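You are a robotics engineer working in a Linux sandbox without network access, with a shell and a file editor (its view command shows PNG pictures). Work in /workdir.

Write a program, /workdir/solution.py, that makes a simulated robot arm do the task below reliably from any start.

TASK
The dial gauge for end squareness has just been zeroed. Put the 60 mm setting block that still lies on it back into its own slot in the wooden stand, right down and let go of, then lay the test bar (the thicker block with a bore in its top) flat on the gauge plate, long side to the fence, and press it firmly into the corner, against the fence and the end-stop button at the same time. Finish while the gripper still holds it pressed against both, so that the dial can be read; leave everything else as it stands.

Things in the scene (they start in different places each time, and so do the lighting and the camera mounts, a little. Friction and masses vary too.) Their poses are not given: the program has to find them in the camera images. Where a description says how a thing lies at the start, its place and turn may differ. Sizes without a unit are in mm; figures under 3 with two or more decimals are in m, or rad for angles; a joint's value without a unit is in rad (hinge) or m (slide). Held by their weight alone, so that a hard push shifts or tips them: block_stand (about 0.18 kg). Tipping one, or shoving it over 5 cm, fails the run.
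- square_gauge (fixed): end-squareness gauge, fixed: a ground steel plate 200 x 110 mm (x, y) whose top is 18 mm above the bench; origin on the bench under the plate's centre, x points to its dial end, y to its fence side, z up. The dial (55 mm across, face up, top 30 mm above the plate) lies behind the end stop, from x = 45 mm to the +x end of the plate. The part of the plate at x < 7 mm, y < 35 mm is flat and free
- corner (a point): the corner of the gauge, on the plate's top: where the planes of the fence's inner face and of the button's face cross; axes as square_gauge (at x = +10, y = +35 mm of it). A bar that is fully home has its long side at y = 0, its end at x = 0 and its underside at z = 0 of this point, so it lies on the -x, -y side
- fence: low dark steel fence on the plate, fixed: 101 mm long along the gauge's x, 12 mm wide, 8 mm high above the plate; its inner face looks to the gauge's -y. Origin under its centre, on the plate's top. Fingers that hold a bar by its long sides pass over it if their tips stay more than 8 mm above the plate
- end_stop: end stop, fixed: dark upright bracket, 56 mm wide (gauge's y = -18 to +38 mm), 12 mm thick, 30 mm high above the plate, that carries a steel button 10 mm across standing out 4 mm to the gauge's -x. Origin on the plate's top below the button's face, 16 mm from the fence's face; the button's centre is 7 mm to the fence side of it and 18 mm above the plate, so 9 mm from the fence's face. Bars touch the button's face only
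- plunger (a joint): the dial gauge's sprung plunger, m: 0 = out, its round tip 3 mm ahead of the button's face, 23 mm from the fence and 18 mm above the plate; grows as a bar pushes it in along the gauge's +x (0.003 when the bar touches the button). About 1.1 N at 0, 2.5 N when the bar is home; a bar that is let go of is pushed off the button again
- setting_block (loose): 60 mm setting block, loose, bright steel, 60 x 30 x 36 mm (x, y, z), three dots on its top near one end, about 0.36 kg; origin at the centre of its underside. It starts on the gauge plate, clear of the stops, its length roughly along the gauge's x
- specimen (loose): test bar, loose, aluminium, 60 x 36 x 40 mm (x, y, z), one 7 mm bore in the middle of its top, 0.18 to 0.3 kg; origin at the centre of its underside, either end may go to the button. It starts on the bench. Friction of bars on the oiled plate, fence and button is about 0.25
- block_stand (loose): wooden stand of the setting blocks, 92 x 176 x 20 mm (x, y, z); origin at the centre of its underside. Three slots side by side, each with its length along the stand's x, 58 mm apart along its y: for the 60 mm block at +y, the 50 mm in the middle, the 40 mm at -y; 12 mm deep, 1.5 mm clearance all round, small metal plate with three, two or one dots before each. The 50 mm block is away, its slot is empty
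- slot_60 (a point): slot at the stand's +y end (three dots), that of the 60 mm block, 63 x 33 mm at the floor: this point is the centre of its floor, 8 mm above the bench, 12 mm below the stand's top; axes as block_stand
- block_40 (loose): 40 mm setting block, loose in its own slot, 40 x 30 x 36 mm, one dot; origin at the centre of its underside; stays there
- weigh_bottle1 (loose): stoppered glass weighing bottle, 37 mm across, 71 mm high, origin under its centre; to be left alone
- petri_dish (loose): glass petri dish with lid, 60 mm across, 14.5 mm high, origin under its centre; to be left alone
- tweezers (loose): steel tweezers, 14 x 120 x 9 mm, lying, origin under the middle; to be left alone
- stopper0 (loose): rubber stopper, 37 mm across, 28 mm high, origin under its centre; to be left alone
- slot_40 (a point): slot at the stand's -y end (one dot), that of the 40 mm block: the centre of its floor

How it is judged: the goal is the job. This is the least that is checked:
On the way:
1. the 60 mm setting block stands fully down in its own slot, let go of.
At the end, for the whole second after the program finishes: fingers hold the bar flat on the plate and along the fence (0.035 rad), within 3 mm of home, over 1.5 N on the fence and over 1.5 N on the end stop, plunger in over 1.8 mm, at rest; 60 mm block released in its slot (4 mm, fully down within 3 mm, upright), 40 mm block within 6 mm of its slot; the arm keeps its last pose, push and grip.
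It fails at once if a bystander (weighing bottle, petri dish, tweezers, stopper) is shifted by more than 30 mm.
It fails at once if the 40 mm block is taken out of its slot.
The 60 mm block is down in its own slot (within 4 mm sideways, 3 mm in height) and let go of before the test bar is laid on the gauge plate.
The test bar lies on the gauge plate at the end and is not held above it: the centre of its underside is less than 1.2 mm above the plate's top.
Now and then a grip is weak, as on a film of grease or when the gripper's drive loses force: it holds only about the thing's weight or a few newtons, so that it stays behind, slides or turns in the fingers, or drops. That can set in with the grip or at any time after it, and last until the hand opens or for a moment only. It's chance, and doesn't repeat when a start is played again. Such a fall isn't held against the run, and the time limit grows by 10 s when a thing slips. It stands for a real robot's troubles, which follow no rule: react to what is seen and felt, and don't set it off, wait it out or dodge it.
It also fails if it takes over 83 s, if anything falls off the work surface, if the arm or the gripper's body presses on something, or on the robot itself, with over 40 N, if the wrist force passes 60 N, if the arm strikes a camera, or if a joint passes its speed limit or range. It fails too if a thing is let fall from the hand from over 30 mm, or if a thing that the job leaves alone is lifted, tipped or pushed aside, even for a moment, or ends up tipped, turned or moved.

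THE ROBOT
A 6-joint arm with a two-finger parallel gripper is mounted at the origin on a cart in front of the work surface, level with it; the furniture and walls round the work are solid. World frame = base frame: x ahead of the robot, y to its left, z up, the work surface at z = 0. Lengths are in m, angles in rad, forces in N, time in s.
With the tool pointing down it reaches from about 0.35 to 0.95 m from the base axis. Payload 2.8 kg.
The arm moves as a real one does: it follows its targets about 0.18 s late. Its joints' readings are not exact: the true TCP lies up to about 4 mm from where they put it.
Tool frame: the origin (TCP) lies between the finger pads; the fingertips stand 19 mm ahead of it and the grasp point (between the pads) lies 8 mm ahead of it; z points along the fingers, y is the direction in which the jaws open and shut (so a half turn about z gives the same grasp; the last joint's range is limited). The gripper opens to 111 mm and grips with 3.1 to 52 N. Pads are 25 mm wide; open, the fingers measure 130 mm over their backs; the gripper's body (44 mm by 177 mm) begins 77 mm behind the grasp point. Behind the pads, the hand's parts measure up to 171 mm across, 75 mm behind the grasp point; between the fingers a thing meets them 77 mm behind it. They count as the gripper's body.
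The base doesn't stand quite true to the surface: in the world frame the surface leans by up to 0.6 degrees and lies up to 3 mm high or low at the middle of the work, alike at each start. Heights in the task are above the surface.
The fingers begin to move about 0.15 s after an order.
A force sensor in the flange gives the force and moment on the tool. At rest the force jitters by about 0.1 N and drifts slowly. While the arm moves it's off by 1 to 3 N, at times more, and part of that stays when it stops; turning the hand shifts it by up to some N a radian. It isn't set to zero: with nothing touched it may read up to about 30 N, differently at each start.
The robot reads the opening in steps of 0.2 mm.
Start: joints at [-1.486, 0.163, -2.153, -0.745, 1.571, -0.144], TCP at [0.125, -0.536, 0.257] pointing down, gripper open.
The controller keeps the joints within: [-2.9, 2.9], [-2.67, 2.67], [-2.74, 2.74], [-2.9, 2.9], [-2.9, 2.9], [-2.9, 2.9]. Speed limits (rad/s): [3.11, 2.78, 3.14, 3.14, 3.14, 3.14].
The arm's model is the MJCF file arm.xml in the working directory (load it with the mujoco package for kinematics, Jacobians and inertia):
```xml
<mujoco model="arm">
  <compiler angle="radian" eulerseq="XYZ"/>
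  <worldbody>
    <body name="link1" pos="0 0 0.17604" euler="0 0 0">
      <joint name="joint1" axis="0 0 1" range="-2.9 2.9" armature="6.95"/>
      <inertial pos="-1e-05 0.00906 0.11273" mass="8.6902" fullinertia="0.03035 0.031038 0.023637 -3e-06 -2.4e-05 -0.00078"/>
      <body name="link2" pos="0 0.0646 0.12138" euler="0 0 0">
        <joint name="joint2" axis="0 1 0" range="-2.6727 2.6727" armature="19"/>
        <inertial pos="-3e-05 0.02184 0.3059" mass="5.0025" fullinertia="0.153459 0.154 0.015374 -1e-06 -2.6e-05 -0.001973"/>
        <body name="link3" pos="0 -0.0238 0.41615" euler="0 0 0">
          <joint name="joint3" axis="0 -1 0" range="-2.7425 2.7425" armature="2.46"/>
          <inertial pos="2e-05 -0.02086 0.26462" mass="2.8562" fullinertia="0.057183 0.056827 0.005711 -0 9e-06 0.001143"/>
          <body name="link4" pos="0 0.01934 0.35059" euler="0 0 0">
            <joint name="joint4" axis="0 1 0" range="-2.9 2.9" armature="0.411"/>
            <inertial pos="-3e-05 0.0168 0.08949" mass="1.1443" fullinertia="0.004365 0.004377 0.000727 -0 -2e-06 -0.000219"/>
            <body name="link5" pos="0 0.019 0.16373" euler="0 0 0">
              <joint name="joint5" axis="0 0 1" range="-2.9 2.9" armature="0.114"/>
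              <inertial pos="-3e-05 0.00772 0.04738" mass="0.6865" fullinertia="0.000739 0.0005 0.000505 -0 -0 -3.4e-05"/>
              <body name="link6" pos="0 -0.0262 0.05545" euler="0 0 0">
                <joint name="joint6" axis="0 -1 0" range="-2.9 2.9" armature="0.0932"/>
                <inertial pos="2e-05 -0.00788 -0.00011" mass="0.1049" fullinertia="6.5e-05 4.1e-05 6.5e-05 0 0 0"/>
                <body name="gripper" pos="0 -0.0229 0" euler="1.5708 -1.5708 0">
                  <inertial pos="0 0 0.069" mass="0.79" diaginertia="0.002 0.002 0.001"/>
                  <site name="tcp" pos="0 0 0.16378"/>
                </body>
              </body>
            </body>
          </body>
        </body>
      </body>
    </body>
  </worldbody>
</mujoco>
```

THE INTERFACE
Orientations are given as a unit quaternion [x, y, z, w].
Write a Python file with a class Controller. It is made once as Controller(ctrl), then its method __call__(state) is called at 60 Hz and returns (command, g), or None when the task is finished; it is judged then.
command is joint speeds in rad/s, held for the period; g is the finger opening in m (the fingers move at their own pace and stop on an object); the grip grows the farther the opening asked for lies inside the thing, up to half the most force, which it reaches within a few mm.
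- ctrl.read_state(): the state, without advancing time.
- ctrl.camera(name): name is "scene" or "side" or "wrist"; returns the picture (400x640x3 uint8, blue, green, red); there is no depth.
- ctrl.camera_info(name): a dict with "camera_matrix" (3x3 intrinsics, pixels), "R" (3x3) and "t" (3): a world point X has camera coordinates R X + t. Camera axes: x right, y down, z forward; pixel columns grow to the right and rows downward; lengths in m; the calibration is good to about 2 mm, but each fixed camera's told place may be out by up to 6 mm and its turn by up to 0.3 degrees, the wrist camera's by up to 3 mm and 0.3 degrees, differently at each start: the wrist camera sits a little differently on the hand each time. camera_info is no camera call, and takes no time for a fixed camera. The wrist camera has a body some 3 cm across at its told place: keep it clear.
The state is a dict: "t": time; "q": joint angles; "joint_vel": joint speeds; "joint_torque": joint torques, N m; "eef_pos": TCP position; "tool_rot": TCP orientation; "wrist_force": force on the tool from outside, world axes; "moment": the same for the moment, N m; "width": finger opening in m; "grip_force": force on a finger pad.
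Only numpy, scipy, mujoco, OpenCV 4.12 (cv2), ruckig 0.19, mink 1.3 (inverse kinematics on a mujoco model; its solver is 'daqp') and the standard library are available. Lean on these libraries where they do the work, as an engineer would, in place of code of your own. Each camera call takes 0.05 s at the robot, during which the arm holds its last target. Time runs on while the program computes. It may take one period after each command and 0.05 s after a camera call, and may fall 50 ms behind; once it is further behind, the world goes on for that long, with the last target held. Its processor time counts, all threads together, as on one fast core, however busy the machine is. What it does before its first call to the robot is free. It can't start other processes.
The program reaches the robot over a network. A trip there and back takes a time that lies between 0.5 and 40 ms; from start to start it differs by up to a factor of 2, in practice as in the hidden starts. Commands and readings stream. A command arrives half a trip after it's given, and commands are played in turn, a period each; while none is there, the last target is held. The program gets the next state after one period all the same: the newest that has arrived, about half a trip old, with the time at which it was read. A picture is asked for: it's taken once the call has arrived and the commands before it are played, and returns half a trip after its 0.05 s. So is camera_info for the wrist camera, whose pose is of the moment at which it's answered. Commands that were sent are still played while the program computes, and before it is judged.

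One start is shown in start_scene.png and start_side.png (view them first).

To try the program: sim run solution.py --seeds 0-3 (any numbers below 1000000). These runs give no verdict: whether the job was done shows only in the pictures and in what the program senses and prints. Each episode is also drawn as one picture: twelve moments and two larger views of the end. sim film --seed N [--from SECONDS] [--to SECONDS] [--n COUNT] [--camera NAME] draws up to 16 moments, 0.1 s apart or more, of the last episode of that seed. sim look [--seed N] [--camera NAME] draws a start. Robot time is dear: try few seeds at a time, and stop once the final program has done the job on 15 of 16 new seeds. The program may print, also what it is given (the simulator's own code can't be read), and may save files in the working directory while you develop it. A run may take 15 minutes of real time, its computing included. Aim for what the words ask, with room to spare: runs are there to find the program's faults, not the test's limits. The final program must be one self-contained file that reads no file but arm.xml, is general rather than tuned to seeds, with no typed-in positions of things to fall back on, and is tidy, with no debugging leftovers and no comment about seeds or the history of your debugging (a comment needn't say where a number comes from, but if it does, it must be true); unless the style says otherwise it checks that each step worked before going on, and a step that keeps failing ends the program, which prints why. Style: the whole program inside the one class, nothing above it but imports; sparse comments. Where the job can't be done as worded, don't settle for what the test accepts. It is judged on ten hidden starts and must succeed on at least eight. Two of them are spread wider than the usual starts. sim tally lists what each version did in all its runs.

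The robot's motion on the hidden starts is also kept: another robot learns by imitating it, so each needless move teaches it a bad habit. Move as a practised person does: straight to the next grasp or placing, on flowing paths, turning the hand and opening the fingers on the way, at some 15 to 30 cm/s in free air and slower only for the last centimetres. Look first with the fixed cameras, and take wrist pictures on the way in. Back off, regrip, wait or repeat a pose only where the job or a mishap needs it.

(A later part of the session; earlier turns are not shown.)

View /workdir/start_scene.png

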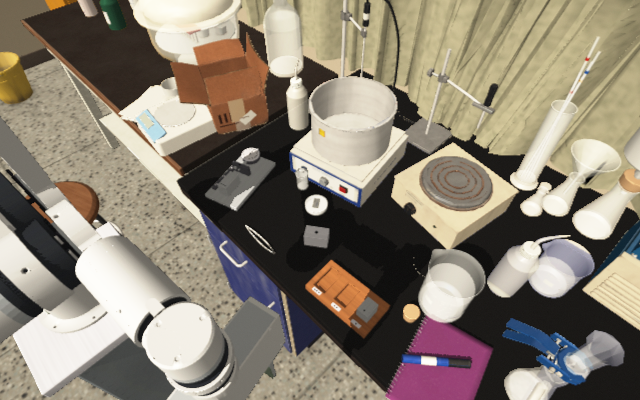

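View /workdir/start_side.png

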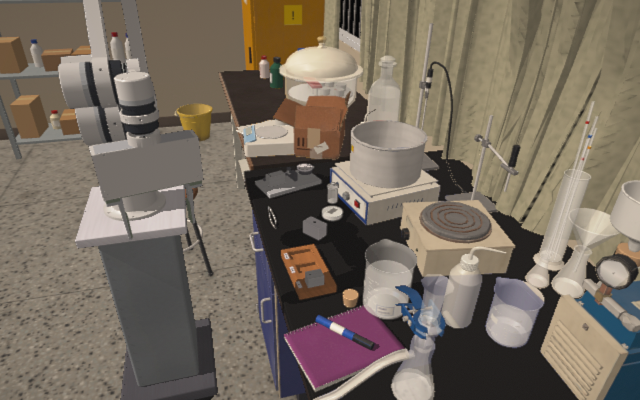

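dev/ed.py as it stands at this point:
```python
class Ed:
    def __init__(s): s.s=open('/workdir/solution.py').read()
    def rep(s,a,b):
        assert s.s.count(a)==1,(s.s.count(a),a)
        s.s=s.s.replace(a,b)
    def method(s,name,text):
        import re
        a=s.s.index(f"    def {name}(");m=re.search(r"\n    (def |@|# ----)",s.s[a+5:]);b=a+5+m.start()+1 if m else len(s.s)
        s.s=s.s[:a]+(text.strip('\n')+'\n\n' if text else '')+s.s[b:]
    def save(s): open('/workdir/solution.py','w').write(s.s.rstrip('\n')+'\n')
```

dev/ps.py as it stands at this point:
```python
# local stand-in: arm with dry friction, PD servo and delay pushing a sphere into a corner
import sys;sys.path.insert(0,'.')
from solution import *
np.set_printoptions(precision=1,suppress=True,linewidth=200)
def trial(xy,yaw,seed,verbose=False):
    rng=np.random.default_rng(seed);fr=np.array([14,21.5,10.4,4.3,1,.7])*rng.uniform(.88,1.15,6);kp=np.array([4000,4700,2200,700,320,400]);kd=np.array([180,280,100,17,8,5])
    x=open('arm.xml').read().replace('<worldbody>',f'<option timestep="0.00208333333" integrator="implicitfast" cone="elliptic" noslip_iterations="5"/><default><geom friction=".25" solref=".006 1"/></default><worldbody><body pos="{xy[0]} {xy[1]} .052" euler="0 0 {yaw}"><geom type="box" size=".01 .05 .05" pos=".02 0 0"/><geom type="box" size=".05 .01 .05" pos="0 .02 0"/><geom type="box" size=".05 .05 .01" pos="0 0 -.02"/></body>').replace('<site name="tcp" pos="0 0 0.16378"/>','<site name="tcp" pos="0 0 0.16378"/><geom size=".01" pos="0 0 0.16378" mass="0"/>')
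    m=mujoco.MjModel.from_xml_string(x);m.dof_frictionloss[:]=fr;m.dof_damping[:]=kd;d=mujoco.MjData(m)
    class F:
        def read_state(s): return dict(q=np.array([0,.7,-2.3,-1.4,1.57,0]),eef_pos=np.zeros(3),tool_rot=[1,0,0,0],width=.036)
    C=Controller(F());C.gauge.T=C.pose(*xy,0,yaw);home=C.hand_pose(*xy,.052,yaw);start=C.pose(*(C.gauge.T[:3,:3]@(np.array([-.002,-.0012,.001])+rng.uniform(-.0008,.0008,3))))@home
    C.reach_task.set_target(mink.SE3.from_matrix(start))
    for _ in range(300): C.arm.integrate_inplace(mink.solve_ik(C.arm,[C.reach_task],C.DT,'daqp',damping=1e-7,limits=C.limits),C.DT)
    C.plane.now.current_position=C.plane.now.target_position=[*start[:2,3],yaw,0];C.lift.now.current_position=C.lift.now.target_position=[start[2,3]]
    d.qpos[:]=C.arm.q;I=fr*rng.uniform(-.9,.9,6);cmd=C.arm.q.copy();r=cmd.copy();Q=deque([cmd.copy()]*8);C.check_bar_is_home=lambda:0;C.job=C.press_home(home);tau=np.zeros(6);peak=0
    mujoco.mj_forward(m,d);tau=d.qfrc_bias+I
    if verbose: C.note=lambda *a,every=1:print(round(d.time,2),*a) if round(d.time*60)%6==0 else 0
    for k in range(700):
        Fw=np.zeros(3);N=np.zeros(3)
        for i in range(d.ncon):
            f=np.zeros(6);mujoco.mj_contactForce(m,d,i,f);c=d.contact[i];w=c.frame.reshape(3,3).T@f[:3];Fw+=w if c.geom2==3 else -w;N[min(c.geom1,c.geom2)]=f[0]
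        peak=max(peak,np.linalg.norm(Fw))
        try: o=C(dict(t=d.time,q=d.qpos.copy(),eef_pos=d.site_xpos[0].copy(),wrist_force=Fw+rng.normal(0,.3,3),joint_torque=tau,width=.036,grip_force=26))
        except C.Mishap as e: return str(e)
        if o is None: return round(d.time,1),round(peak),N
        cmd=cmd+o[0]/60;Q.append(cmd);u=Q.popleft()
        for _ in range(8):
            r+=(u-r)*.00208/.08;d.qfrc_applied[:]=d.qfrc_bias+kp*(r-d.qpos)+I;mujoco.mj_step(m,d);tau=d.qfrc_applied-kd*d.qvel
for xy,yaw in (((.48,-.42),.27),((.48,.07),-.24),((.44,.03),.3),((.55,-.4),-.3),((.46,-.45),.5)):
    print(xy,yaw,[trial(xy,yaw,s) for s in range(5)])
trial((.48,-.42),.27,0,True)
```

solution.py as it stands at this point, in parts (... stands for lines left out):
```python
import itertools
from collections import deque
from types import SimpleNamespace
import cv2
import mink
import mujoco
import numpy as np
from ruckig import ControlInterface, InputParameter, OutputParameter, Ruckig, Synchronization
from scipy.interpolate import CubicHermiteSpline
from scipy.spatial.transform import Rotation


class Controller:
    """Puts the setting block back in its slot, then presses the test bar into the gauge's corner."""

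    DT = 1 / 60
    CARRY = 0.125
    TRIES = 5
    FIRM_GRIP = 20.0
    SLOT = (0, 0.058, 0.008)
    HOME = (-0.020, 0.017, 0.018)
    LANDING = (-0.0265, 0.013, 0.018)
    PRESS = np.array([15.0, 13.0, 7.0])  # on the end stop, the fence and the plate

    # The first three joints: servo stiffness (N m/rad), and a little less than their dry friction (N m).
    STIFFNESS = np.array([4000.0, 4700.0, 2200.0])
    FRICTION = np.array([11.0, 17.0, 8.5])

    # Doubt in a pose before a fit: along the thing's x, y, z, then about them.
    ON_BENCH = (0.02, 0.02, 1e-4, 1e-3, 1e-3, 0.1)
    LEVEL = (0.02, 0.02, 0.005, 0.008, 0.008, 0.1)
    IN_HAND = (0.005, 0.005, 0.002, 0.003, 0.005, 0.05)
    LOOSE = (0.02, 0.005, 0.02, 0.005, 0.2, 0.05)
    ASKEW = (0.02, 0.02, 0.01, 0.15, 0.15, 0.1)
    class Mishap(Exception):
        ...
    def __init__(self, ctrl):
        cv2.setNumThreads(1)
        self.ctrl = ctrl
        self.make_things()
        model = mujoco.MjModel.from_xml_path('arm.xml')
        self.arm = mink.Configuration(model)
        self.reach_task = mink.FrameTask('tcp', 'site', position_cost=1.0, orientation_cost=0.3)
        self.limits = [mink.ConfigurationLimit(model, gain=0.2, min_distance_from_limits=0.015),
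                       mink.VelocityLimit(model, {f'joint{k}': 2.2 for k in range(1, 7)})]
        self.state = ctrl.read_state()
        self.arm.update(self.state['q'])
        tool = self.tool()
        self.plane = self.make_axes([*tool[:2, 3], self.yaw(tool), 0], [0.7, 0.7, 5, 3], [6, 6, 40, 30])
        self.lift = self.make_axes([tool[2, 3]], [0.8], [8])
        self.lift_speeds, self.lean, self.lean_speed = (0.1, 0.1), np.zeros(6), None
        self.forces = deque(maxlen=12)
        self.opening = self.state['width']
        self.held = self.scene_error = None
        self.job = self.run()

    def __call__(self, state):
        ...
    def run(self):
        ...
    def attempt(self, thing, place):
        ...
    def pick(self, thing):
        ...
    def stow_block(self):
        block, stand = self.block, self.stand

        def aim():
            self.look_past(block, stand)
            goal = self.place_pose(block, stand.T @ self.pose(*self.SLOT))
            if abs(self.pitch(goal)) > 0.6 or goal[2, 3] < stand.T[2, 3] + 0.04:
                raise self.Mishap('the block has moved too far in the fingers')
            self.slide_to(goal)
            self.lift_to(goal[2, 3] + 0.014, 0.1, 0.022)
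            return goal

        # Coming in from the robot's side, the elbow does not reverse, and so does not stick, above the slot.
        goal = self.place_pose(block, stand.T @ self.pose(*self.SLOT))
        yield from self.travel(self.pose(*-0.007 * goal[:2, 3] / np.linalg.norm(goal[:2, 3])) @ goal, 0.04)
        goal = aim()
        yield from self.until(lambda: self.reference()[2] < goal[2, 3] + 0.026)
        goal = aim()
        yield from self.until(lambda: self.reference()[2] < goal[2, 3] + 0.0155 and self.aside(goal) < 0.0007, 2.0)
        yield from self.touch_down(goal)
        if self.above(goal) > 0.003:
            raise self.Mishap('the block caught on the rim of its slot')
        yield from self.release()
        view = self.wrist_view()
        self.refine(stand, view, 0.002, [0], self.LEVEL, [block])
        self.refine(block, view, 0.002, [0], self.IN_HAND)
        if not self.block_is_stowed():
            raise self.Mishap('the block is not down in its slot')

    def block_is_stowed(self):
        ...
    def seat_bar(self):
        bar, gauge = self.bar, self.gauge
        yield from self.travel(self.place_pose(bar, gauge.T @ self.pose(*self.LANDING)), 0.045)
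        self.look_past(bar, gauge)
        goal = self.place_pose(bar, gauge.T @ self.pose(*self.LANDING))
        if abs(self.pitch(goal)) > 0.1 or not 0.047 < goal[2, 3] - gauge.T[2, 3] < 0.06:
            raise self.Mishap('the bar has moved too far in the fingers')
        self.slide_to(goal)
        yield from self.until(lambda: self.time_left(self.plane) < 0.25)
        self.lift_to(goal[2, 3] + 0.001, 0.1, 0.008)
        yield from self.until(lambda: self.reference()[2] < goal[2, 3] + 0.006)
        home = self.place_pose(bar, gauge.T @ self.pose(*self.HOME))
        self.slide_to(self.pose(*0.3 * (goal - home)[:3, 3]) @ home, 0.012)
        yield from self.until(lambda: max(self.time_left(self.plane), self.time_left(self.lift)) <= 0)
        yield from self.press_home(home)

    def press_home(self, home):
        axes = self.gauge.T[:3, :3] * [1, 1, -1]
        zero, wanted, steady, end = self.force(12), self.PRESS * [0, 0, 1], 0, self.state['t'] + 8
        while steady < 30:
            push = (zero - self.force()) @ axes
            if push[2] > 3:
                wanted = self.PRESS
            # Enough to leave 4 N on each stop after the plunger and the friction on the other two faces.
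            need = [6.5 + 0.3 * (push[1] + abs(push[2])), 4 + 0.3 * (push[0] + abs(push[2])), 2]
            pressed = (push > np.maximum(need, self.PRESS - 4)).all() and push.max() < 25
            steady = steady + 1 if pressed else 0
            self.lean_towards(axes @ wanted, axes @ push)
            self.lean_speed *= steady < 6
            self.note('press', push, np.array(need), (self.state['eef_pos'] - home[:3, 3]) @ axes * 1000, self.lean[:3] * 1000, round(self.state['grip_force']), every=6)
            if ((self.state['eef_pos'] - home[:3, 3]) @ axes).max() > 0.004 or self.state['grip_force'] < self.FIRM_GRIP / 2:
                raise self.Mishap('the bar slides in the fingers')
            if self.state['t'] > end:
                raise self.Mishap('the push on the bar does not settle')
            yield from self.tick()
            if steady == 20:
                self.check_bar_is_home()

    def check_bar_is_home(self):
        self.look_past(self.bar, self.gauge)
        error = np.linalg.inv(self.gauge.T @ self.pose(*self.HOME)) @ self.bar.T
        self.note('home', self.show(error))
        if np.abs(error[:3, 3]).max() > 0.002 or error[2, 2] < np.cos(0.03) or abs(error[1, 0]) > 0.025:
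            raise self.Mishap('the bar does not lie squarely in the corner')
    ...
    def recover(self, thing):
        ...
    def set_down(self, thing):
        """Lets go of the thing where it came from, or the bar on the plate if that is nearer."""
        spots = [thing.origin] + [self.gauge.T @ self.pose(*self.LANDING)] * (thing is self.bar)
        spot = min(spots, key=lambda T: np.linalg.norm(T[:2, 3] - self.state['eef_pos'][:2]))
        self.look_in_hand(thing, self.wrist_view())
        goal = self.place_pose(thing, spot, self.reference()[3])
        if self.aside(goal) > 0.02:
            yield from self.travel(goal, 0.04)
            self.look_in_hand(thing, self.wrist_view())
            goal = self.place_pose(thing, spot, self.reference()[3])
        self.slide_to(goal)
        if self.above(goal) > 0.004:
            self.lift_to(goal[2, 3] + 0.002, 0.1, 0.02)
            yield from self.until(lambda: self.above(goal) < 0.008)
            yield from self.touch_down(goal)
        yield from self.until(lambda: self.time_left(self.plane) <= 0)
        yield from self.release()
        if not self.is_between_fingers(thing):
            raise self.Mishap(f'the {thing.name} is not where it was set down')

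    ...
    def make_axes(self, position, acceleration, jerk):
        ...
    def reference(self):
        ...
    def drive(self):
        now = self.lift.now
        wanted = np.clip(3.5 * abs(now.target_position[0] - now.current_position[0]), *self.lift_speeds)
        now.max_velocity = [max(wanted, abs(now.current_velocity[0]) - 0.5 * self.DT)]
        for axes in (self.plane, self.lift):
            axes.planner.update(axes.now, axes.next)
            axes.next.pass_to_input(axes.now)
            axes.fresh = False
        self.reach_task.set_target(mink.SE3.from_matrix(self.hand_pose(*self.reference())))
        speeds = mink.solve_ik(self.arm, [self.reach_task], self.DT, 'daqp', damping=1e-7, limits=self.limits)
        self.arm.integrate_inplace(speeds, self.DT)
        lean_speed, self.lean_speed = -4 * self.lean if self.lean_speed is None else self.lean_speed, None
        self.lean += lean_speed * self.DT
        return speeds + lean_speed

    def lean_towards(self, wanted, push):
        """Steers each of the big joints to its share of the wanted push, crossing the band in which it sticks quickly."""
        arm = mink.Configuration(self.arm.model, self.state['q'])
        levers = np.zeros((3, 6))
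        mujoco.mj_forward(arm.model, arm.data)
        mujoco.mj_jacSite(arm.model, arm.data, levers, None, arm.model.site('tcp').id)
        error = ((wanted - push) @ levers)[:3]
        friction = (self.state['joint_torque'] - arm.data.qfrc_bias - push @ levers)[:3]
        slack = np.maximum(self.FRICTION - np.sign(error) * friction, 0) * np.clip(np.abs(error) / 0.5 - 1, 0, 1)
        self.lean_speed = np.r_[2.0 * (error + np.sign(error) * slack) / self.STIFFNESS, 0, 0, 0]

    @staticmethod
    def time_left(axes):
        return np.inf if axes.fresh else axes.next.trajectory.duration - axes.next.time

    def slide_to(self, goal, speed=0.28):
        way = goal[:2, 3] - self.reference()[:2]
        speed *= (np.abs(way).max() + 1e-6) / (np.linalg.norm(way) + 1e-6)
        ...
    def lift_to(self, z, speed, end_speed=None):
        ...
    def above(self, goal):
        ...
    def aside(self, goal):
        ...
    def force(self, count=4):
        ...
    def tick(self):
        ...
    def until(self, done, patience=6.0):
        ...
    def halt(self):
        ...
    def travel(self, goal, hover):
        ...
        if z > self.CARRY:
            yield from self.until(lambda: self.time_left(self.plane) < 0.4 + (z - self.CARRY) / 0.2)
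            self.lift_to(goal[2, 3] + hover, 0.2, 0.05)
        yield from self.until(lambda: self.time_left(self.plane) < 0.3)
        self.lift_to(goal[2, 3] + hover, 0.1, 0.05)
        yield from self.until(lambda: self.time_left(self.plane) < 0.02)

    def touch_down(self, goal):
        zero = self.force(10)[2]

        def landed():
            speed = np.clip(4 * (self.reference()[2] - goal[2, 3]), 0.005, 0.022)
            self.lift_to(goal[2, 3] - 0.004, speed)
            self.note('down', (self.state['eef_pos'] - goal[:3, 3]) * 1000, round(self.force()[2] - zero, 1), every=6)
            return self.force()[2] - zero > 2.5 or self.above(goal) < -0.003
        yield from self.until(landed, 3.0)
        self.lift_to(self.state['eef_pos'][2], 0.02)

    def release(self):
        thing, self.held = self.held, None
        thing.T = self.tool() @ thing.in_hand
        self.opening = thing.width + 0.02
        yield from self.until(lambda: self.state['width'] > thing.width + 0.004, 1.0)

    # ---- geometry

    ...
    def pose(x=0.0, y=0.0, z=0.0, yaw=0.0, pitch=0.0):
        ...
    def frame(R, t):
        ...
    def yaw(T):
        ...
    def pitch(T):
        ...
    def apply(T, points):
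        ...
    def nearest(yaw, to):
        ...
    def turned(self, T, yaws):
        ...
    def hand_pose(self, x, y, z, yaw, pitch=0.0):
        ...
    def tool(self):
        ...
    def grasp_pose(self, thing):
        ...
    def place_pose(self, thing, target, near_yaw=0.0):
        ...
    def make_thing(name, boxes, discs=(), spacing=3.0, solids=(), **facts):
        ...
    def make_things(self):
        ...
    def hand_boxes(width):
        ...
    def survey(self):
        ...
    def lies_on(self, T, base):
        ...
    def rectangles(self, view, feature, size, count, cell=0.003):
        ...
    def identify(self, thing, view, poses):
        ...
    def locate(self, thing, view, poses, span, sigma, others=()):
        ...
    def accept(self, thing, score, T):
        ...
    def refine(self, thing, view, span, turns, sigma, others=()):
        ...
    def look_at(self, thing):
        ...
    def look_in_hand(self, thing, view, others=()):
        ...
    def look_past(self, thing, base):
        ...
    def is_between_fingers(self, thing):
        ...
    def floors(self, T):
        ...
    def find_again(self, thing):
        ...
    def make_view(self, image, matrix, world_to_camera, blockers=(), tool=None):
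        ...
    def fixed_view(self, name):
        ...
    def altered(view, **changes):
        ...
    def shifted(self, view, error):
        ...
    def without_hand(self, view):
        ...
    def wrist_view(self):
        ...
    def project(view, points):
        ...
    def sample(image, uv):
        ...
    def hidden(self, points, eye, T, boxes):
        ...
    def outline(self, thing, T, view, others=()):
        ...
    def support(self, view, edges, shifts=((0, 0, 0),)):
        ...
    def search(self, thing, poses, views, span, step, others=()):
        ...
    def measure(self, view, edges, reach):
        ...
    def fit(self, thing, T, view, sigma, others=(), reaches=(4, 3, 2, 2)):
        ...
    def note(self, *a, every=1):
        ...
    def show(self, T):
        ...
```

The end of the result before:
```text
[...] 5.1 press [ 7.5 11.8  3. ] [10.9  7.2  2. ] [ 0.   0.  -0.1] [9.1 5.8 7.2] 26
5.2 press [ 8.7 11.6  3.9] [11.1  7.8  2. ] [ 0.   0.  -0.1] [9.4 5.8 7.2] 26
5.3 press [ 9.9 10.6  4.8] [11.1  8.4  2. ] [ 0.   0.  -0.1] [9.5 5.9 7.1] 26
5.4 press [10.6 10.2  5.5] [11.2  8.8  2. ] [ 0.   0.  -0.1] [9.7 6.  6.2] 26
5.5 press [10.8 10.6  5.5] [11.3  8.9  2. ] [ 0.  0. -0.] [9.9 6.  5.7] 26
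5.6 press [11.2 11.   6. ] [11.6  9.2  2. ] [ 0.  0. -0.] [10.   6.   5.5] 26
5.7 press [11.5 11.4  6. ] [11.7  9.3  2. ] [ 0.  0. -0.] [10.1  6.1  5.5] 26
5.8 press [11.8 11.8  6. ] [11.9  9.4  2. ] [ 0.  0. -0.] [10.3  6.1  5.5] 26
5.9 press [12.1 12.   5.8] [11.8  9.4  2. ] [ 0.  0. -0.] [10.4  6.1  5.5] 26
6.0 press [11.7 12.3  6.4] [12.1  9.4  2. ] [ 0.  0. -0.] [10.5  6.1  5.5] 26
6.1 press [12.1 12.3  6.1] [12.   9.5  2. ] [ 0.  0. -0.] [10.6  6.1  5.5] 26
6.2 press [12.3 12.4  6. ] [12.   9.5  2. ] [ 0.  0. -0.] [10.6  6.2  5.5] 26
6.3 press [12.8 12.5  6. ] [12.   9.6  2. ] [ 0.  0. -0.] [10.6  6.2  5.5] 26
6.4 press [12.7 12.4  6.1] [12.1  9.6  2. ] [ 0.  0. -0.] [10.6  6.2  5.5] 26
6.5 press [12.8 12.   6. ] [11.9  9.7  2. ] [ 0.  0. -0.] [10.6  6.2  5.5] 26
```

```bash
cd /workdir; python - <<'E'
import sys;sys.path.insert(0,'dev')
from ed import Ed
e=Ed()
e.rep("np.array([15.0, 13.0, 7.0])","np.array([16.0, 14.0, 9.0])")
e.method('lean_towards','''
    def lean_towards(self, step, more_push, push):
        """Steers the big joints by a step and to more push, quickly crossing the band in which each one sticks."""
        arm = mink.Configuration(self.arm.model, self.state['q'])
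        mujoco.mj_forward(arm.model, arm.data)
        jacobian = np.zeros((3, 6))
        mujoco.mj_jacSite(arm.model, arm.data, jacobian, None, arm.model.site('tcp').id)
        levers = jacobian[:, :3]
        error = self.STIFFNESS * np.linalg.solve(levers, step) + more_push @ levers
        friction = (self.state['joint_torque'] - arm.data.qfrc_bias)[:3] - push @ levers
        slack = np.maximum(self.FRICTION - np.sign(error) * friction, 0) * np.clip(np.abs(error) / 0.5 - 1, 0, 1)
        self.lean_speed = np.r_[2.0 * (error + np.sign(error) * slack) / self.STIFFNESS, 0, 0, 0]
''')
e.method('press_home','''
    def press_home(self, home):
        axes = self.gauge.T[:3, :3] * [1, 1, -1]
        zero, landed, steady, end = self.force(12), False, 0, self.state['t'] + 10
        while steady < 30:
            push, gap = (zero - self.force()) @ axes, (home[:3, 3] - self.state['eef_pos']) @ axes
            landed = landed or push[2] > 3
            step = np.maximum(gap, 0) + 0.0008 if landed else [*gap[:2] - 0.001, max(gap[2], 0) + 0.001]
            touch = np.clip(push / self.PRESS * 2 - 0.3, 0, 1) * landed
            self.lean_towards(axes @ ((1 - touch) * step), axes @ (touch * (self.PRESS - push)), axes @ push)
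            # Enough to leave 4 N on each stop after the plunger and the friction on the other two faces.
            need = [6.5 + 0.3 * (push[1] + push[2]), 4 + 0.3 * (push[0] + push[2]), 5]
            steady = steady + 1 if (push > np.maximum(need, self.PRESS - 4)).all() and push.max() < 25 else 0
            self.lean_speed *= steady < 6
            self.note('press', push, np.array(need), -gap * 1000, self.lean[:3] * 1000, round(self.state['grip_force']), every=6)
            if gap.min() < -0.004 or self.state['grip_force'] < self.FIRM_GRIP / 2:
                raise self.Mishap('the bar slides in the fingers')
            if self.state['t'] > end:
                raise self.Mishap('the push on the bar does not settle')
            yield from self.tick()
            if steady == 20:
                self.check_bar_is_home()
''')
e.save()
E
sed -i 's/C.job=C.press_home(home)/C.job=C.press_home(C.pose(*rng.uniform(-.0006,.0006,3))@home)/' dev/ps.py; python dev/ps.py
```

```text
(0.48, -0.42) 0.27 [(6.1, 32, array([17.5, 13.6,  0. ])), (6.7, 28, array([18. ,  6.7,  5.9])), (5.1, 28, array([20.5, 10.5,  8.2])), (6.3, 29, array([18. ,  9.3,  4.2])), (6.2, 26, array([21.4, 11.3,  8.7]))]
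(0.48, 0.07) -0.24 [(3.6, 41, array([16.2, 13.1,  5.3])), (5.1, 71, array([15.4, 13.6,  0. ])), (2.4, 67, array([14.9, 10.5,  0. ])), (4.5, 93, array([15.3, 14.8,  4.7])), (2.0, 59, array([15.5, 15.2,  0. ]))]
(0.44, 0.03) 0.3 [(3.6, 68, array([15.5, 14.5,  0. ])), (7.7, 30, array([20.8, 16.3,  5.4])), (3.9, 56, array([18.1, 16.6,  0. ])), (4.7, 84, array([19.8, 15.4,  0. ])), (3.8, 76, array([17.8, 16. ,  0. ]))]
(0.55, -0.4) -0.3 [(5.0, 29, array([14.2, 15.8,  0. ])), (5.8, 56, array([19.5, 13.5,  4.1])), (5.2, 85, array([16.6, 14.9,  0. ])), (4.7, 66, array([19.9, 15.5,  8. ])), (5.8, 32, array([19.9, 14.5,  3.1]))]
(0.46, -0.45) 0.5 [(5.5, 57, array([17.1, 13.2,  3.4])), (6.3, 38, array([20.9, 12.4,  9. ])), (5.6, 27, array([18.8,  6.5,  7.1])), (5.5, 31, array([18.4,  8.2,  6.3])), (6.1, 25, array([19.9,  8.4,  7.1]))]
0.0 press [0. 0. 0.] [6.5 4.  5. ] [-1.6 -1.4 -1. ] [0. 0. 0.] 26
0.1 press [0.4 0.3 0.1] [6.6 4.1 5. ] [-1.6 -1.4 -1. ] [0.2 1.1 1.9] 26
0.2 press [0.2 0.  0.3] [6.6 4.2 5. ] [-1.6 -1.4 -1. ] [0.4 2.2 3.8] 26
0.3 press [0.2 0.2 0.3] [6.6 4.1 5. ] [-1.6 -1.4 -1. ] [0.6 3.1 5.5] 26
0.4 press [0.2 0.2 0.1] [6.6 4.1 5. ] [-1.6 -1.4 -1. ] [0.8 4.  6.8] 26
0.5 press [0.6 0.2 0.2] [6.6 4.2 5. ] [-1.6 -1.3 -0.8] [1.1 4.8 7.9] 26
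0.6 press [0.3 0.1 0. ] [6.5 4.1 5. ] [-1.7 -1.  -0.1] [1.3 5.5 8.6] 26
0.7 press [ 2.2 -1.9 11.5] [9.4 8.1 5. ] [-1.7 -1.1  0.1] [2.  4.9 8.5] 26
0.8 press [ 2.4 -1.9 11.6] [9.4 8.2 5. ] [-1.5 -1.2  0.1] [2.9 3.4 7. ] 26
0.9 press [1.  0.1 3.5] [7.6 5.4 5. ] [-1.3 -1.3  0. ] [3.8 1.7 5.2] 26
1.0 press [ 0.1  0.5 -0.2] [6.6 4.  5. ] [-0.8 -1.   0. ] [4.7 1.9 3.7] 26
1.1 press [0.2 0.2 0.1] [6.6 4.1 5. ] [-0.3 -0.7  0. ] [5.3 2.2 2.5] 26
1.2 press [-2.7 12.4 -0.4] [10.1  3.1  5. ] [-0.1 -0.5  0. ] [5.7 2.8 2. ] 26
1.3 press [-3.6 15.6 -0.8] [10.9  2.7  5. ] [-0.1 -0.5  0. ] [6.  3.7 2.9] 26
1.4 press [-4.6 20.6 -2.1] [12.  2.  5.] [-0.1 -0.5  0. ] [6.2 4.5 3.9] 26
1.5 press [-4.4 22.2 -3.3] [12.2  1.7  5. ] [-0.1 -0.5  0. ] [6.3 5.1 5. ] 26
1.6 press [-4.  23.2 -3.4] [12.4  1.8  5. ] [-0.1 -0.5  0. ] [6.4 5.6 5.9] 26
1.7 press [-3.3 22.4 -3.7] [12.1  1.9  5. ] [-0.1 -0.5  0. ] [6.5 5.9 6.7] 26
1.8 press [ 1.5 14.7  3.2] [11.9  5.4  5. ] [-0.1 -0.5  0. ] [6.7 6.4 7.3] 26
1.9 press [ 3.1 11.   6.7] [11.8  6.9  5. ] [-0.1 -0.5  0.1] [6.9 6.7 7.5] 26
2.0 press [ 4.7  7.4 10.7] [11.9  8.6  5. ] [ 0.  -0.5  0.1] [7.3 6.9 7.5] 26
2.1 press [ 8.6  0.4 17.2] [11.8 11.7  5. ] [ 0.3 -0.5  0.1] [7.7 5.4 7. ] 26
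2.2 press [12.  -2.7 16.8] [10.7 12.6  5. ] [ 0.3 -0.5  0.1] [8.  3.3 5.6] 26
2.3 press [9.4 3.5 8.5] [10.1  9.4  5. ] [ 0.3 -0.5  0.1] [8.3 1.3 4.1] 26
2.4 press [ 4.7 13.5  0.3] [10.6  5.5  5. ] [ 0.3 -0.5  0. ] [8.6 1.  3.2] 26
2.5 press [ 2.1 20.3 -4.8] [11.2  3.2  5. ] [ 0.3 -0.5  0. ] [8.8 1.8 4. ] 26
2.6 press [ 1.4 23.5 -6.1] [11.7  2.6  5. ] [ 0.3 -0.5  0. ] [8.9 2.8 5.2] 26
2.7 press [ 1.8 24.  -6.3] [11.8  2.7  5. ] [ 0.3 -0.5  0. ] [9.  3.7 6.3] 26
2.8 press [ 2.6 22.6 -6.5] [11.3  2.8  5. ] [ 0.3 -0.5  0. ] [9.  4.4 7.3] 26
2.9 press [ 3.  22.8 -5.9] [11.5  3.1  5. ] [ 0.3 -0.5  0. ] [9.1 5.  8.2] 26
3.0 press [ 4.4 20.2 -5.8] [10.8  3.6  5. ] [ 0.3 -0.5  0. ] [9.2 5.4 8.9] 26
3.1 press [ 7.2 16.  -2.8] [10.5  5.3  5. ] [ 0.3 -0.5  0. ] [9.4 5.8 9.5] 26
3.2 press [10.3 11.2  1. ] [10.2  7.4  5. ] [ 0.3 -0.5  0. ] [9.6 6.1 9.8] 26
3.3 press [12.7  7.5  4.9] [10.2  9.3  5. ] [ 0.3 -0.5  0. ] [9.8 6.4 8.9] 26
3.4 press [18.2 -0.8 14.9] [10.7 13.9  5. ] [ 0.3 -0.5  0.1] [10.   5.5  6.9] 26
3.5 press [18.   0.7 12.3] [10.4 13.1  5. ] [ 0.3 -0.5  0. ] [10.1  3.5  4.9] 26
3.6 press [15.8  5.7  7.9] [10.6 11.1  5. ] [ 0.3 -0.5  0. ] [10.3  1.7  3.2] 26
3.7 press [13.4 10.1  4.7] [10.9  9.4  5. ] [ 0.3 -0.5  0. ] [10.4  1.6  1.9] 26
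3.8 press [11.6 14.3  3.5] [11.8  8.5  5. ] [ 0.3 -0.5  0. ] [10.6  2.3  1.5] 26
3.9 press [ 9.8 18.2  1.8] [12.5  7.5  5. ] [ 0.3 -0.5  0. ] [10.7  3.2  2.7] 26
4.0 press [ 9.2 20.6  0.3] [12.8  6.9  5. ] [ 0.3 -0.5  0. ] [10.8  4.   4.1] 26
4.1 press [ 8.9 20.8  0.1] [12.8  6.7  5. ] [ 0.3 -0.5  0. ] [10.8  4.8  5.5] 26
4.2 press [ 8.9 22.1 -1.3] [12.8  6.3  5. ] [ 0.3 -0.5  0. ] [10.9  5.3  6.8] 26
4.3 press [ 8.9 22.1 -2.4] [12.4  6.   5. ] [ 0.3 -0.5  0. ] [11.   5.7  7.8] 26
4.4 press [ 9.  22.3 -3.2] [12.2  5.7  5. ] [ 0.3 -0.5  0. ] [11.   5.9  8.6] 26
4.5 press [11.  19.1 -0.9] [12.  7.  5.] [ 0.3 -0.5  0. ] [11.   6.2  9.2] 26
4.6 press [14.7 12.9  4.4] [11.7  9.7  5. ] [ 0.3 -0.5  0. ] [11.1  6.4  9.5] 26
4.7 press [18.   7.2  9.1] [11.4 12.1  5. ] [ 0.3 -0.5  0.1] [11.2  6.6  7.8] 26
4.8 press [19.9  4.5 11.6] [11.3 13.5  5. ] [ 0.3 -0.5  0. ] [11.2  5.1  5.8] 26
4.9 press [19.4  5.  11.6] [11.5 13.3  5. ] [ 0.3 -0.5  0.1] [11.3  3.2  3.9] 26
5.0 press [16.9  9.3  7. ] [11.4 11.2  5. ] [ 0.3 -0.5  0. ] [11.4  2.1  2.4] 26
5.1 press [15.4 12.6  5.4] [11.9 10.2  5. ] [ 0.3 -0.5  0. ] [11.5  2.4  1.3] 26
5.2 press [14.7 14.7  5.3] [12.5 10.   5. ] [ 0.3 -0.5  0. ] [11.5  2.8  1. ] 26
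5.3 press [12.7 18.1  4.9] [13.4  9.3  5. ] [ 0.3 -0.5  0. ] [11.5  3.4  1.5] 26
5.4 press [11.8 19.8  3.7] [13.6  8.6  5. ] [ 0.3 -0.5  0. ] [11.5  4.1  2.8] 26
5.5 press [11.9 19.2  4. ] [13.5  8.8  5. ] [ 0.3 -0.5  0. ] [11.5  4.8  4.1] 26
5.6 press [12.9 17.7  4.9] [13.3  9.4  5. ] [ 0.3 -0.5  0. ] [11.5  5.3  5.2] 26
5.7 press [14.2 16.   5.7] [13. 10.  5.] [ 0.3 -0.5  0. ] [11.6  5.6  5.9] 26
5.8 press [15.6 14.5  6.3] [12.7 10.6  5. ] [ 0.3 -0.5  0. ] [11.6  5.6  5.9] 26
5.9 press [16.1 13.   6.2] [12.3 10.7  5. ] [ 0.3 -0.5  0. ] [11.6  5.6  5.9] 26
6.0 press [15.7 12.7  7.1] [12.4 10.8  5. ] [ 0.3 -0.5  0. ] [11.6  5.6  5.9] 26
6.1 press [16.1 12.3  6.9] [12.3 10.9  5. ] [ 0.3 -0.5  0. ] [11.6  5.6  5.9] 26
```

```bash
cd /workdir; python - <<'E'
import sys;sys.path.insert(0,'dev')
from ed import Ed
e=Ed()
e.method('lean_towards','''
    def lean_towards(self, wanted, push):
        """Steers each big joint to its share of the wanted push, quickly crossing the band in which it sticks."""
        arm = mink.Configuration(self.arm.model, self.state['q'])
        mujoco.mj_forward(arm.model, arm.data)
        jacobian = np.zeros((3, 6))
        mujoco.mj_jacSite(arm.model, arm.data, jacobian, None, arm.model.site('tcp').id)
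        error = (wanted - push) @ jacobian[:, :3]
        friction = (self.state['joint_torque'] - arm.data.qfrc_bias - push @ jacobian)[:3]
        slack = np.maximum(self.FRICTION - np.sign(error) * friction, 0) * np.clip(np.abs(error) / 0.5 - 1, 0, 1)
        under_way = self.leans[-1] - self.leans[0]
        self.lean_speed = 8 * (np.r_[(error + np.sign(error) * slack) / self.STIFFNESS, 0, 0, 0] - 0.8 * under_way)
''')
e.rep('''        lean_speed, self.lean_speed = -4 * self.lean if self.lean_speed is None else self.lean_speed, None
        self.lean += lean_speed * self.DT
''','''        lean_speed, self.lean_speed = -4 * self.leans[-1] if self.lean_speed is None else self.lean_speed, None
        self.leans.append(self.leans[-1] + lean_speed * self.DT)
''')
e.rep("self.lift_speeds, self.lean, self.lean_speed = (0.1, 0.1), np.zeros(6), None","self.lift_speeds, self.leans, self.lean_speed = (0.1, 0.1), deque([np.zeros(6)], maxlen=15), None")
e.method('press_home','''
    def press_home(self, home, zero):
        axes = self.gauge.T[:3, :3] * [1, 1, -1]
        steady, end = 0, self.state['t'] + 10
        while steady < 30:
            push, gap = (zero - self.force()) @ axes, (home[:3, 3] - self.state['eef_pos']) @ axes
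            # Enough to leave 4 N on each stop after the plunger and the friction on the other two faces.
            need = [6.5 + 0.3 * (push[1] + push[2]), 4 + 0.3 * (push[0] + push[2]), 5]
            steady = steady + 1 if (push > np.maximum(need, self.PRESS - 4)).all() and push.max() < 25 else 0
            self.lean_towards(axes @ self.PRESS, axes @ push)
            self.lean_speed *= steady < 6
            self.note('press', push, np.array(need), -gap * 1000, self.leans[-1][:3] * 1000, round(self.state['grip_force']), every=6)
            if gap.min() < -0.004 or self.state['grip_force'] < self.FIRM_GRIP / 2:
                raise self.Mishap('the bar slides in the fingers')
            if self.state['t'] > end:
                raise self.Mishap('the push on the bar does not settle')
            yield from self.tick()
            if steady == 20:
                self.check_bar_is_home()
''')
e.rep('''        self.lift_to(goal[2, 3] + 0.001, 0.1, 0.008)
        yield from self.until(lambda: self.reference()[2] < goal[2, 3] + 0.006)
        home = self.place_pose(bar, gauge.T @ self.pose(*self.HOME))
        self.slide_to(self.pose(*0.3 * (goal - home)[:3, 3]) @ home, 0.012)
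        yield from self.until(lambda: max(self.time_left(self.plane), self.time_left(self.lift)) <= 0)
        yield from self.press_home(home)
''','''        self.lift_to(goal[2, 3], 0.1, 0.02)
        yield from self.until(lambda: self.reference()[2] < goal[2, 3] + 0.0065)
        home = self.place_pose(bar, gauge.T @ self.pose(*self.HOME))
        self.slide_to(self.pose(*gauge.T[:3, :3] @ [-0.001, -0.001, 0]) @ home, 0.012)
        zero = yield from self.touch_down(home)
        yield from self.press_home(home, zero)
''')
e.method('touch_down','''
    def touch_down(self, goal):
        """Lowers the held thing until it is felt to land; returns the force reading from just before."""
        readings = deque([self.force(12)], maxlen=20)

        def landed():
            self.lift_to(goal[2, 3] - 0.004, np.clip(4 * (self.reference()[2] - goal[2, 3]), 0.003, 0.022))
            readings.append(self.force(12))
            self.note('down', (self.state['eef_pos'] - goal[:3, 3]) * 1000, self.force() - readings[0], every=6)
            return self.force()[2] - readings[0][2] > 2.5 or self.above(goal) < -0.003
        yield from self.until(landed, 3.5)
        self.lift_to(self.state['eef_pos'][2] - 0.0002, 0.02)
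        return readings[0]
''')
e.save()
E
sed -i 's/C.job=C.press_home(C.pose(\*rng.uniform(-.0006,.0006,3))@home)/C.job=C.press_home(home,np.zeros(3))/; s/np.array(\[-.002,-.0012,.001\])+rng.uniform(-.0008,.0008,3)/np.array([-.001,-.001,0])+rng.uniform(-.0008,.0008,3)*[1,1,0]/' dev/ps.py; python dev/ps.py
```

```text
(0.48, -0.42) 0.27 [(3.5, 27, array([19.2, 15.3,  0. ])), (3.5, 29, array([18.3, 13.3, 12.4])), (3.2, 30, array([19.7, 15.4, 10.9])), (3.3, 27, array([20.4, 15.2, 13. ])), (4.1, 29, array([17.8, 18. , 13.8]))]
(0.48, 0.07) -0.24 [(2.4, 20, array([15.4, 10.7,  0. ])), (3.1, 34, array([18.3, 12.7,  0. ])), (2.4, 27, array([16.5, 10.8,  0. ])), (2.5, 33, array([16.9, 10.6,  0. ])), (2.6, 29, array([17.1, 11.2,  0. ]))]
(0.44, 0.03) 0.3 [(3.0, 25, array([16.5, 15.1,  0. ])), 'the push on the bar does not settle', (4.4, 26, array([17.9, 13.7,  0. ])), (4.0, 21, array([15.4, 12.6,  2.8])), 'the push on the bar does not settle']
(0.55, -0.4) -0.3 [(2.0, 20, array([13. , 13.1,  0. ])), (3.7, 29, array([18.9, 15.5,  0. ])), (3.1, 31, array([16.1, 15. ,  3.1])), (5.1, 28, array([17.8, 15.9,  0. ])), (3.9, 27, array([16.8, 17. ,  0. ]))]
(0.46, -0.45) 0.5 [(2.6, 34, array([20.1, 12.8,  8. ])), (3.6, 29, array([18.8, 16.8, 13.9])), (3.3, 30, array([21.4, 13.4, 10.3])), (3.3, 28, array([18.9, 14.6, 12.3])), (4.1, 28, array([17.6, 16.6, 11.5]))]
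0.0 press [-1.6  3.8 16.5] [12.6  8.5  5. ] [-0.8 -0.6  0. ] [0. 0. 0.] 26
0.1 press [-1.5  1.5  8.6] [9.6 6.1 5. ] [-0.8 -0.6  0. ] [ 2.1 -0.3 -0.8] 26
0.2 press [-1.6  1.3  8.6] [9.5 6.1 5. ] [-0.8 -0.6  0. ] [ 3.2  1.4 -2.2] 26
0.3 press [ 0.7  2.6 11.4] [10.7  7.6  5. ] [-0.8 -0.6  0. ] [ 3.9  1.6 -2.6] 26
0.4 press [ 3.1  3.1 18.2] [12.9 10.4  5. ] [-0.7 -0.5  0. ] [ 4.8 -2.2 -1.8] 26
0.5 press [ 4.7  3.6 22.8] [14.4 12.2  5. ] [-0.5 -0.3  0. ] [ 5.6 -3.9  2.3] 26
0.6 press [ 5.   3.4 24.8] [15.  12.9  5. ] [-0.2 -0.1  0. ] [ 6.3 -3.9  4. ] 26
0.7 press [-4.6 25.1 -4.3] [12.7  1.3  5. ] [-0.1  0.  -0. ] [ 6.9 -2.9  4.2] 26
0.8 press [-2.2 24.2 -5.8] [12.   1.6  5. ] [-0.1  0.  -0. ] [7.3 0.5 4.9] 26
0.9 press [ 0.4 22.8 -5.6] [11.6  2.4  5. ] [-0.1  0.  -0. ] [7.7 1.9 5.5] 26
1.0 press [ 3.5 20.  -3.4] [11.5  4.   5. ] [-0.   0.  -0.1] [8.1 2.1 5.6] 26
1.1 press [ 6.5 16.6 -4.9] [10.   4.5  5. ] [ 0.   0.  -0.1] [8.4 2.5 3.8] 26
1.2 press [ 6.4 18.9 -4.8] [10.7  4.5  5. ] [ 0.   0.  -0.1] [8.7 3.1 3.3] 26
1.3 press [ 5.9 21.3 -3.1] [12.   4.8  5. ] [ 0.   0.  -0.1] [8.9 3.4 4.8] 26
1.4 press [ 9.6 16.7  2.7] [12.3  7.7  5. ] [ 0.   0.  -0.1] [9.1 3.5 5.1] 26
1.5 press [12.2 13.5  6.1] [12.4  9.5  5. ] [ 0.   0.  -0.1] [9.3 3.6 4.3] 26
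1.6 press [12.3 14.6  6.8] [12.9  9.7  5. ] [ 0.   0.  -0.1] [9.4 3.7 4.6] 26
1.7 press [12.7 14.9  7. ] [13.1  9.9  5. ] [ 0.  0. -0.] [9.5 3.7 5. ] 26
1.8 press [14.6 12.3  8.8] [12.8 11.   5. ] [0. 0. 0.] [9.6 3.7 4.8] 26
1.9 press [16.3  8.9 10.3] [12.3 12.   5. ] [0. 0. 0.] [9.7 3.7 0.8] 26
2.0 press [16.8  8.7 10.1] [12.1 12.1  5. ] [0. 0. 0.] [ 9.9  3.8 -1.5] 26
2.1 press [15.  12.8  9.7] [13.3 11.4  5. ] [0. 0. 0.] [ 9.9  3.8 -1.2] 26
2.2 press [13.4 15.8  9.4] [14.1 10.8  5. ] [0. 0. 0.] [10.   1.3  1.4] 26
2.3 press [13.3 16.5  8.6] [14.  10.6  5. ] [ 0.  0. -0.] [10.  -2.3  3.9] 26
2.4 press [13.7 16.1  5.4] [13.   9.7  5. ] [ 0.  0. -0.] [10.   0.9  4.5] 26
2.5 press [15.1 14.6  3.2] [11.8  9.5  5. ] [ 0.  0. -0.] [10.1  2.8  1.5] 26
2.6 press [15.6 13.9  4.1] [11.9  9.9  5. ] [ 0.  0. -0.] [10.1  2.5 -1. ] 26
2.7 press [14.9 15.5  5.9] [12.9 10.3  5. ] [ 0.  0. -0.] [10.1  2.7 -0.7] 26
2.8 press [13.  18.   5.5] [13.5  9.6  5. ] [ 0.  0. -0.] [10.1  2.9  0.7] 26
2.9 press [12.9 18.6  5.9] [13.9  9.6  5. ] [ 0.  0. -0.] [10.1  2.9  3.5] 26
3.0 press [13.9 16.8  6.1] [13.4 10.   5. ] [ 0.  0. -0.] [10.1  2.9  4.7] 26
3.1 press [15.5 14.2  6.5] [12.7 10.6  5. ] [ 0.  0. -0.] [10.1  3.   3.6] 26
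3.2 press [16.6 12.9  6. ] [12.2 10.8  5. ] [ 0.  0. -0.] [10.1  3.   3.6] 26
3.3 press [16.2 13.1  6.4] [12.3 10.8  5. ] [ 0.  0. -0.] [10.1  3.   3.6] 26
3.4 press [16.4 13.   6.8] [12.4 11.   5. ] [ 0.  0. -0.] [10.1  3.   3.6] 26
```

```bash
cd /workdir; python - <<'E'
import sys;sys.path.insert(0,'dev')
from ed import Ed
e=Ed()
e.rep("np.clip(np.abs(error) / 0.5 - 1, 0, 1)","np.clip(np.abs(error) / self.DB - 1, 0, 1)")
e.rep("8 * (np.r_[(error + np.sign(error) * slack) / self.STIFFNESS, 0, 0, 0] - 0.8 * under_way)","self.G * (np.r_[(error + np.sign(error) * slack) / self.STIFFNESS, 0, 0, 0] - self.U * under_way)")
e.rep('''            need = [6.5 + 0.3 * (push[1] + push[2]), 4 + 0.3 * (push[0] + push[2]), 5]
            steady = steady + 1 if (push > np.maximum(need, self.PRESS - 4)).all() and push.max() < 25 else 0
''','''            need = np.maximum([7.5 + 0.3 * (push[1] + push[2]), 5 + 0.3 * (push[0] + push[2]), 0], [13, 11, 3])
            steady = steady + 1 if (push > need - (steady > 0)).all() and push.max() < 26 else 0
''')
e.rep("self.lean_speed *= steady < 6","self.lean_speed *= steady < self.FR")
e.rep("    DT = 1 / 60\n","    DT = 1 / 60\n    DB, G, U, FR = 0.5, 8, 0.8, 6\n")
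e.save()
s=open('dev/ps.py').read()
s=s[:s.index("for xy,yaw in ((")].replace('solref=".006 1"','solref="{rng.choice([.006,.015,.03])} 1"')
s+='''
def job(p):
    Controller.PRESS=np.array(p[0],float);Controller.DB,Controller.G,Controller.U,Controller.FR=p[1:]
    R=[trial(xy,yaw,s+int(yaw*100)+50) for xy,yaw in (((.48,-.42),.27),((.48,.07),-.24),((.44,.03),.3),((.55,-.4),-.3),((.46,-.45),.5),((.5,.0),0)) for s in range(5)]
    ok=[r for r in R if not isinstance(r,str)];t=np.array([r[0] for r in ok])
    return p,'fail',len(R)-len(ok),'t',t.mean().round(1),t.max(),'peak',max(r[1] for r in ok),'minN',np.min([r[2] for r in ok],0)
if __name__=='__main__':
    from multiprocessing import Pool
    P=[(pr,db,g,u,fr) for pr in ((17,15,8),(20,17,8)) for db in (.5,1,1.8) for g,u in ((8,.8),(8,1),(4,.8),(4,1)) for fr in (1,)]
    for r in Pool(4).imap(job,P): print(*r,flush=True)
'''
open('dev/ps.py','w').write(s)
E
OMP_NUM_THREADS=1 OPENBLAS_NUM_THREADS=1 python dev/ps.py
```

```text
((17, 15, 8), 0.5, 8, 0.8, 1) fail 2 t 3.3 7.4 peak 36 minN [13.1  9.9  0. ]
((17, 15, 8), 0.5, 8, 1, 1) fail 1 t 3.2 5.3 peak 47 minN [12.8  8.   0. ]
((17, 15, 8), 0.5, 4, 0.8, 1) fail 0 t 3.8 8.8 peak 34 minN [13.2  7.7  0. ]
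((17, 15, 8), 0.5, 4, 1, 1) fail 0 t 3.8 5.3 peak 45 minN [13.4  7.7  0. ]
((17, 15, 8), 1, 8, 0.8, 1) fail 0 t 2.6 3.4 peak 41 minN [12.5  7.6  0. ]
((17, 15, 8), 1, 8, 1, 1) fail 0 t 3.0 4.0 peak 47 minN [13.3  7.8  0. ]
((17, 15, 8), 1, 4, 0.8, 1) fail 0 t 3.4 4.6 peak 35 minN [13.4  7.7  0. ]
((17, 15, 8), 1, 4, 1, 1) fail 0 t 3.6 5.2 peak 45 minN [13.3  7.4  0. ]
((17, 15, 8), 1.8, 8, 0.8, 1) fail 0 t 2.7 3.5 peak 38 minN [14.2  7.9  0. ]
((17, 15, 8), 1.8, 8, 1, 1) fail 0 t 3.0 4.6 peak 47 minN [14.1  7.5  0. ]
((17, 15, 8), 1.8, 4, 0.8, 1) fail 0 t 3.5 5.1 peak 34 minN [13.7  7.7  0. ]
((17, 15, 8), 1.8, 4, 1, 1) fail 0 t 3.9 6.2 peak 45 minN [13.7  7.4  0. ]
((20, 17, 8), 0.5, 8, 0.8, 1) fail 0 t 3.0 9.5 peak 55 minN [14.9  8.2  0. ]
((20, 17, 8), 0.5, 8, 1, 1) fail 0 t 2.8 4.4 peak 39 minN [14.7  9.6  0. ]
((20, 17, 8), 0.5, 4, 0.8, 1) fail 0 t 3.2 4.6 peak 40 minN [13.6  9.6  0. ]
((20, 17, 8), 0.5, 4, 1, 1) fail 0 t 3.3 4.9 peak 40 minN [13.6  8.8  0. ]
((20, 17, 8), 1, 8, 0.8, 1) fail 0 t 2.5 4.2 peak 55 minN [14.7  8.   0. ]
((20, 17, 8), 1, 8, 1, 1) fail 0 t 2.7 3.6 peak 42 minN [14.7  7.9  0. ]
((20, 17, 8), 1, 4, 0.8, 1) fail 0 t 3.1 4.2 peak 40 minN [14.4  7.3  0. ]
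((20, 17, 8), 1, 4, 1, 1) fail 0 t 3.3 4.7 peak 40 minN [13.9  7.3  0. ]
((20, 17, 8), 1.8, 8, 0.8, 1) fail 0 t 2.5 3.9 peak 55 minN [14.9  7.9  0. ]
((20, 17, 8), 1.8, 8, 1, 1) fail 0 t 2.8 4.3 peak 41 minN [14.7  7.8  0. ]
((20, 17, 8), 1.8, 4, 0.8, 1) fail 0 t 3.2 5.2 peak 40 minN [14.4  7.5  0. ]
((20, 17, 8), 1.8, 4, 1, 1) fail 0 t 3.4 5.9 peak 40 minN [13.9  7.   0. ]
```

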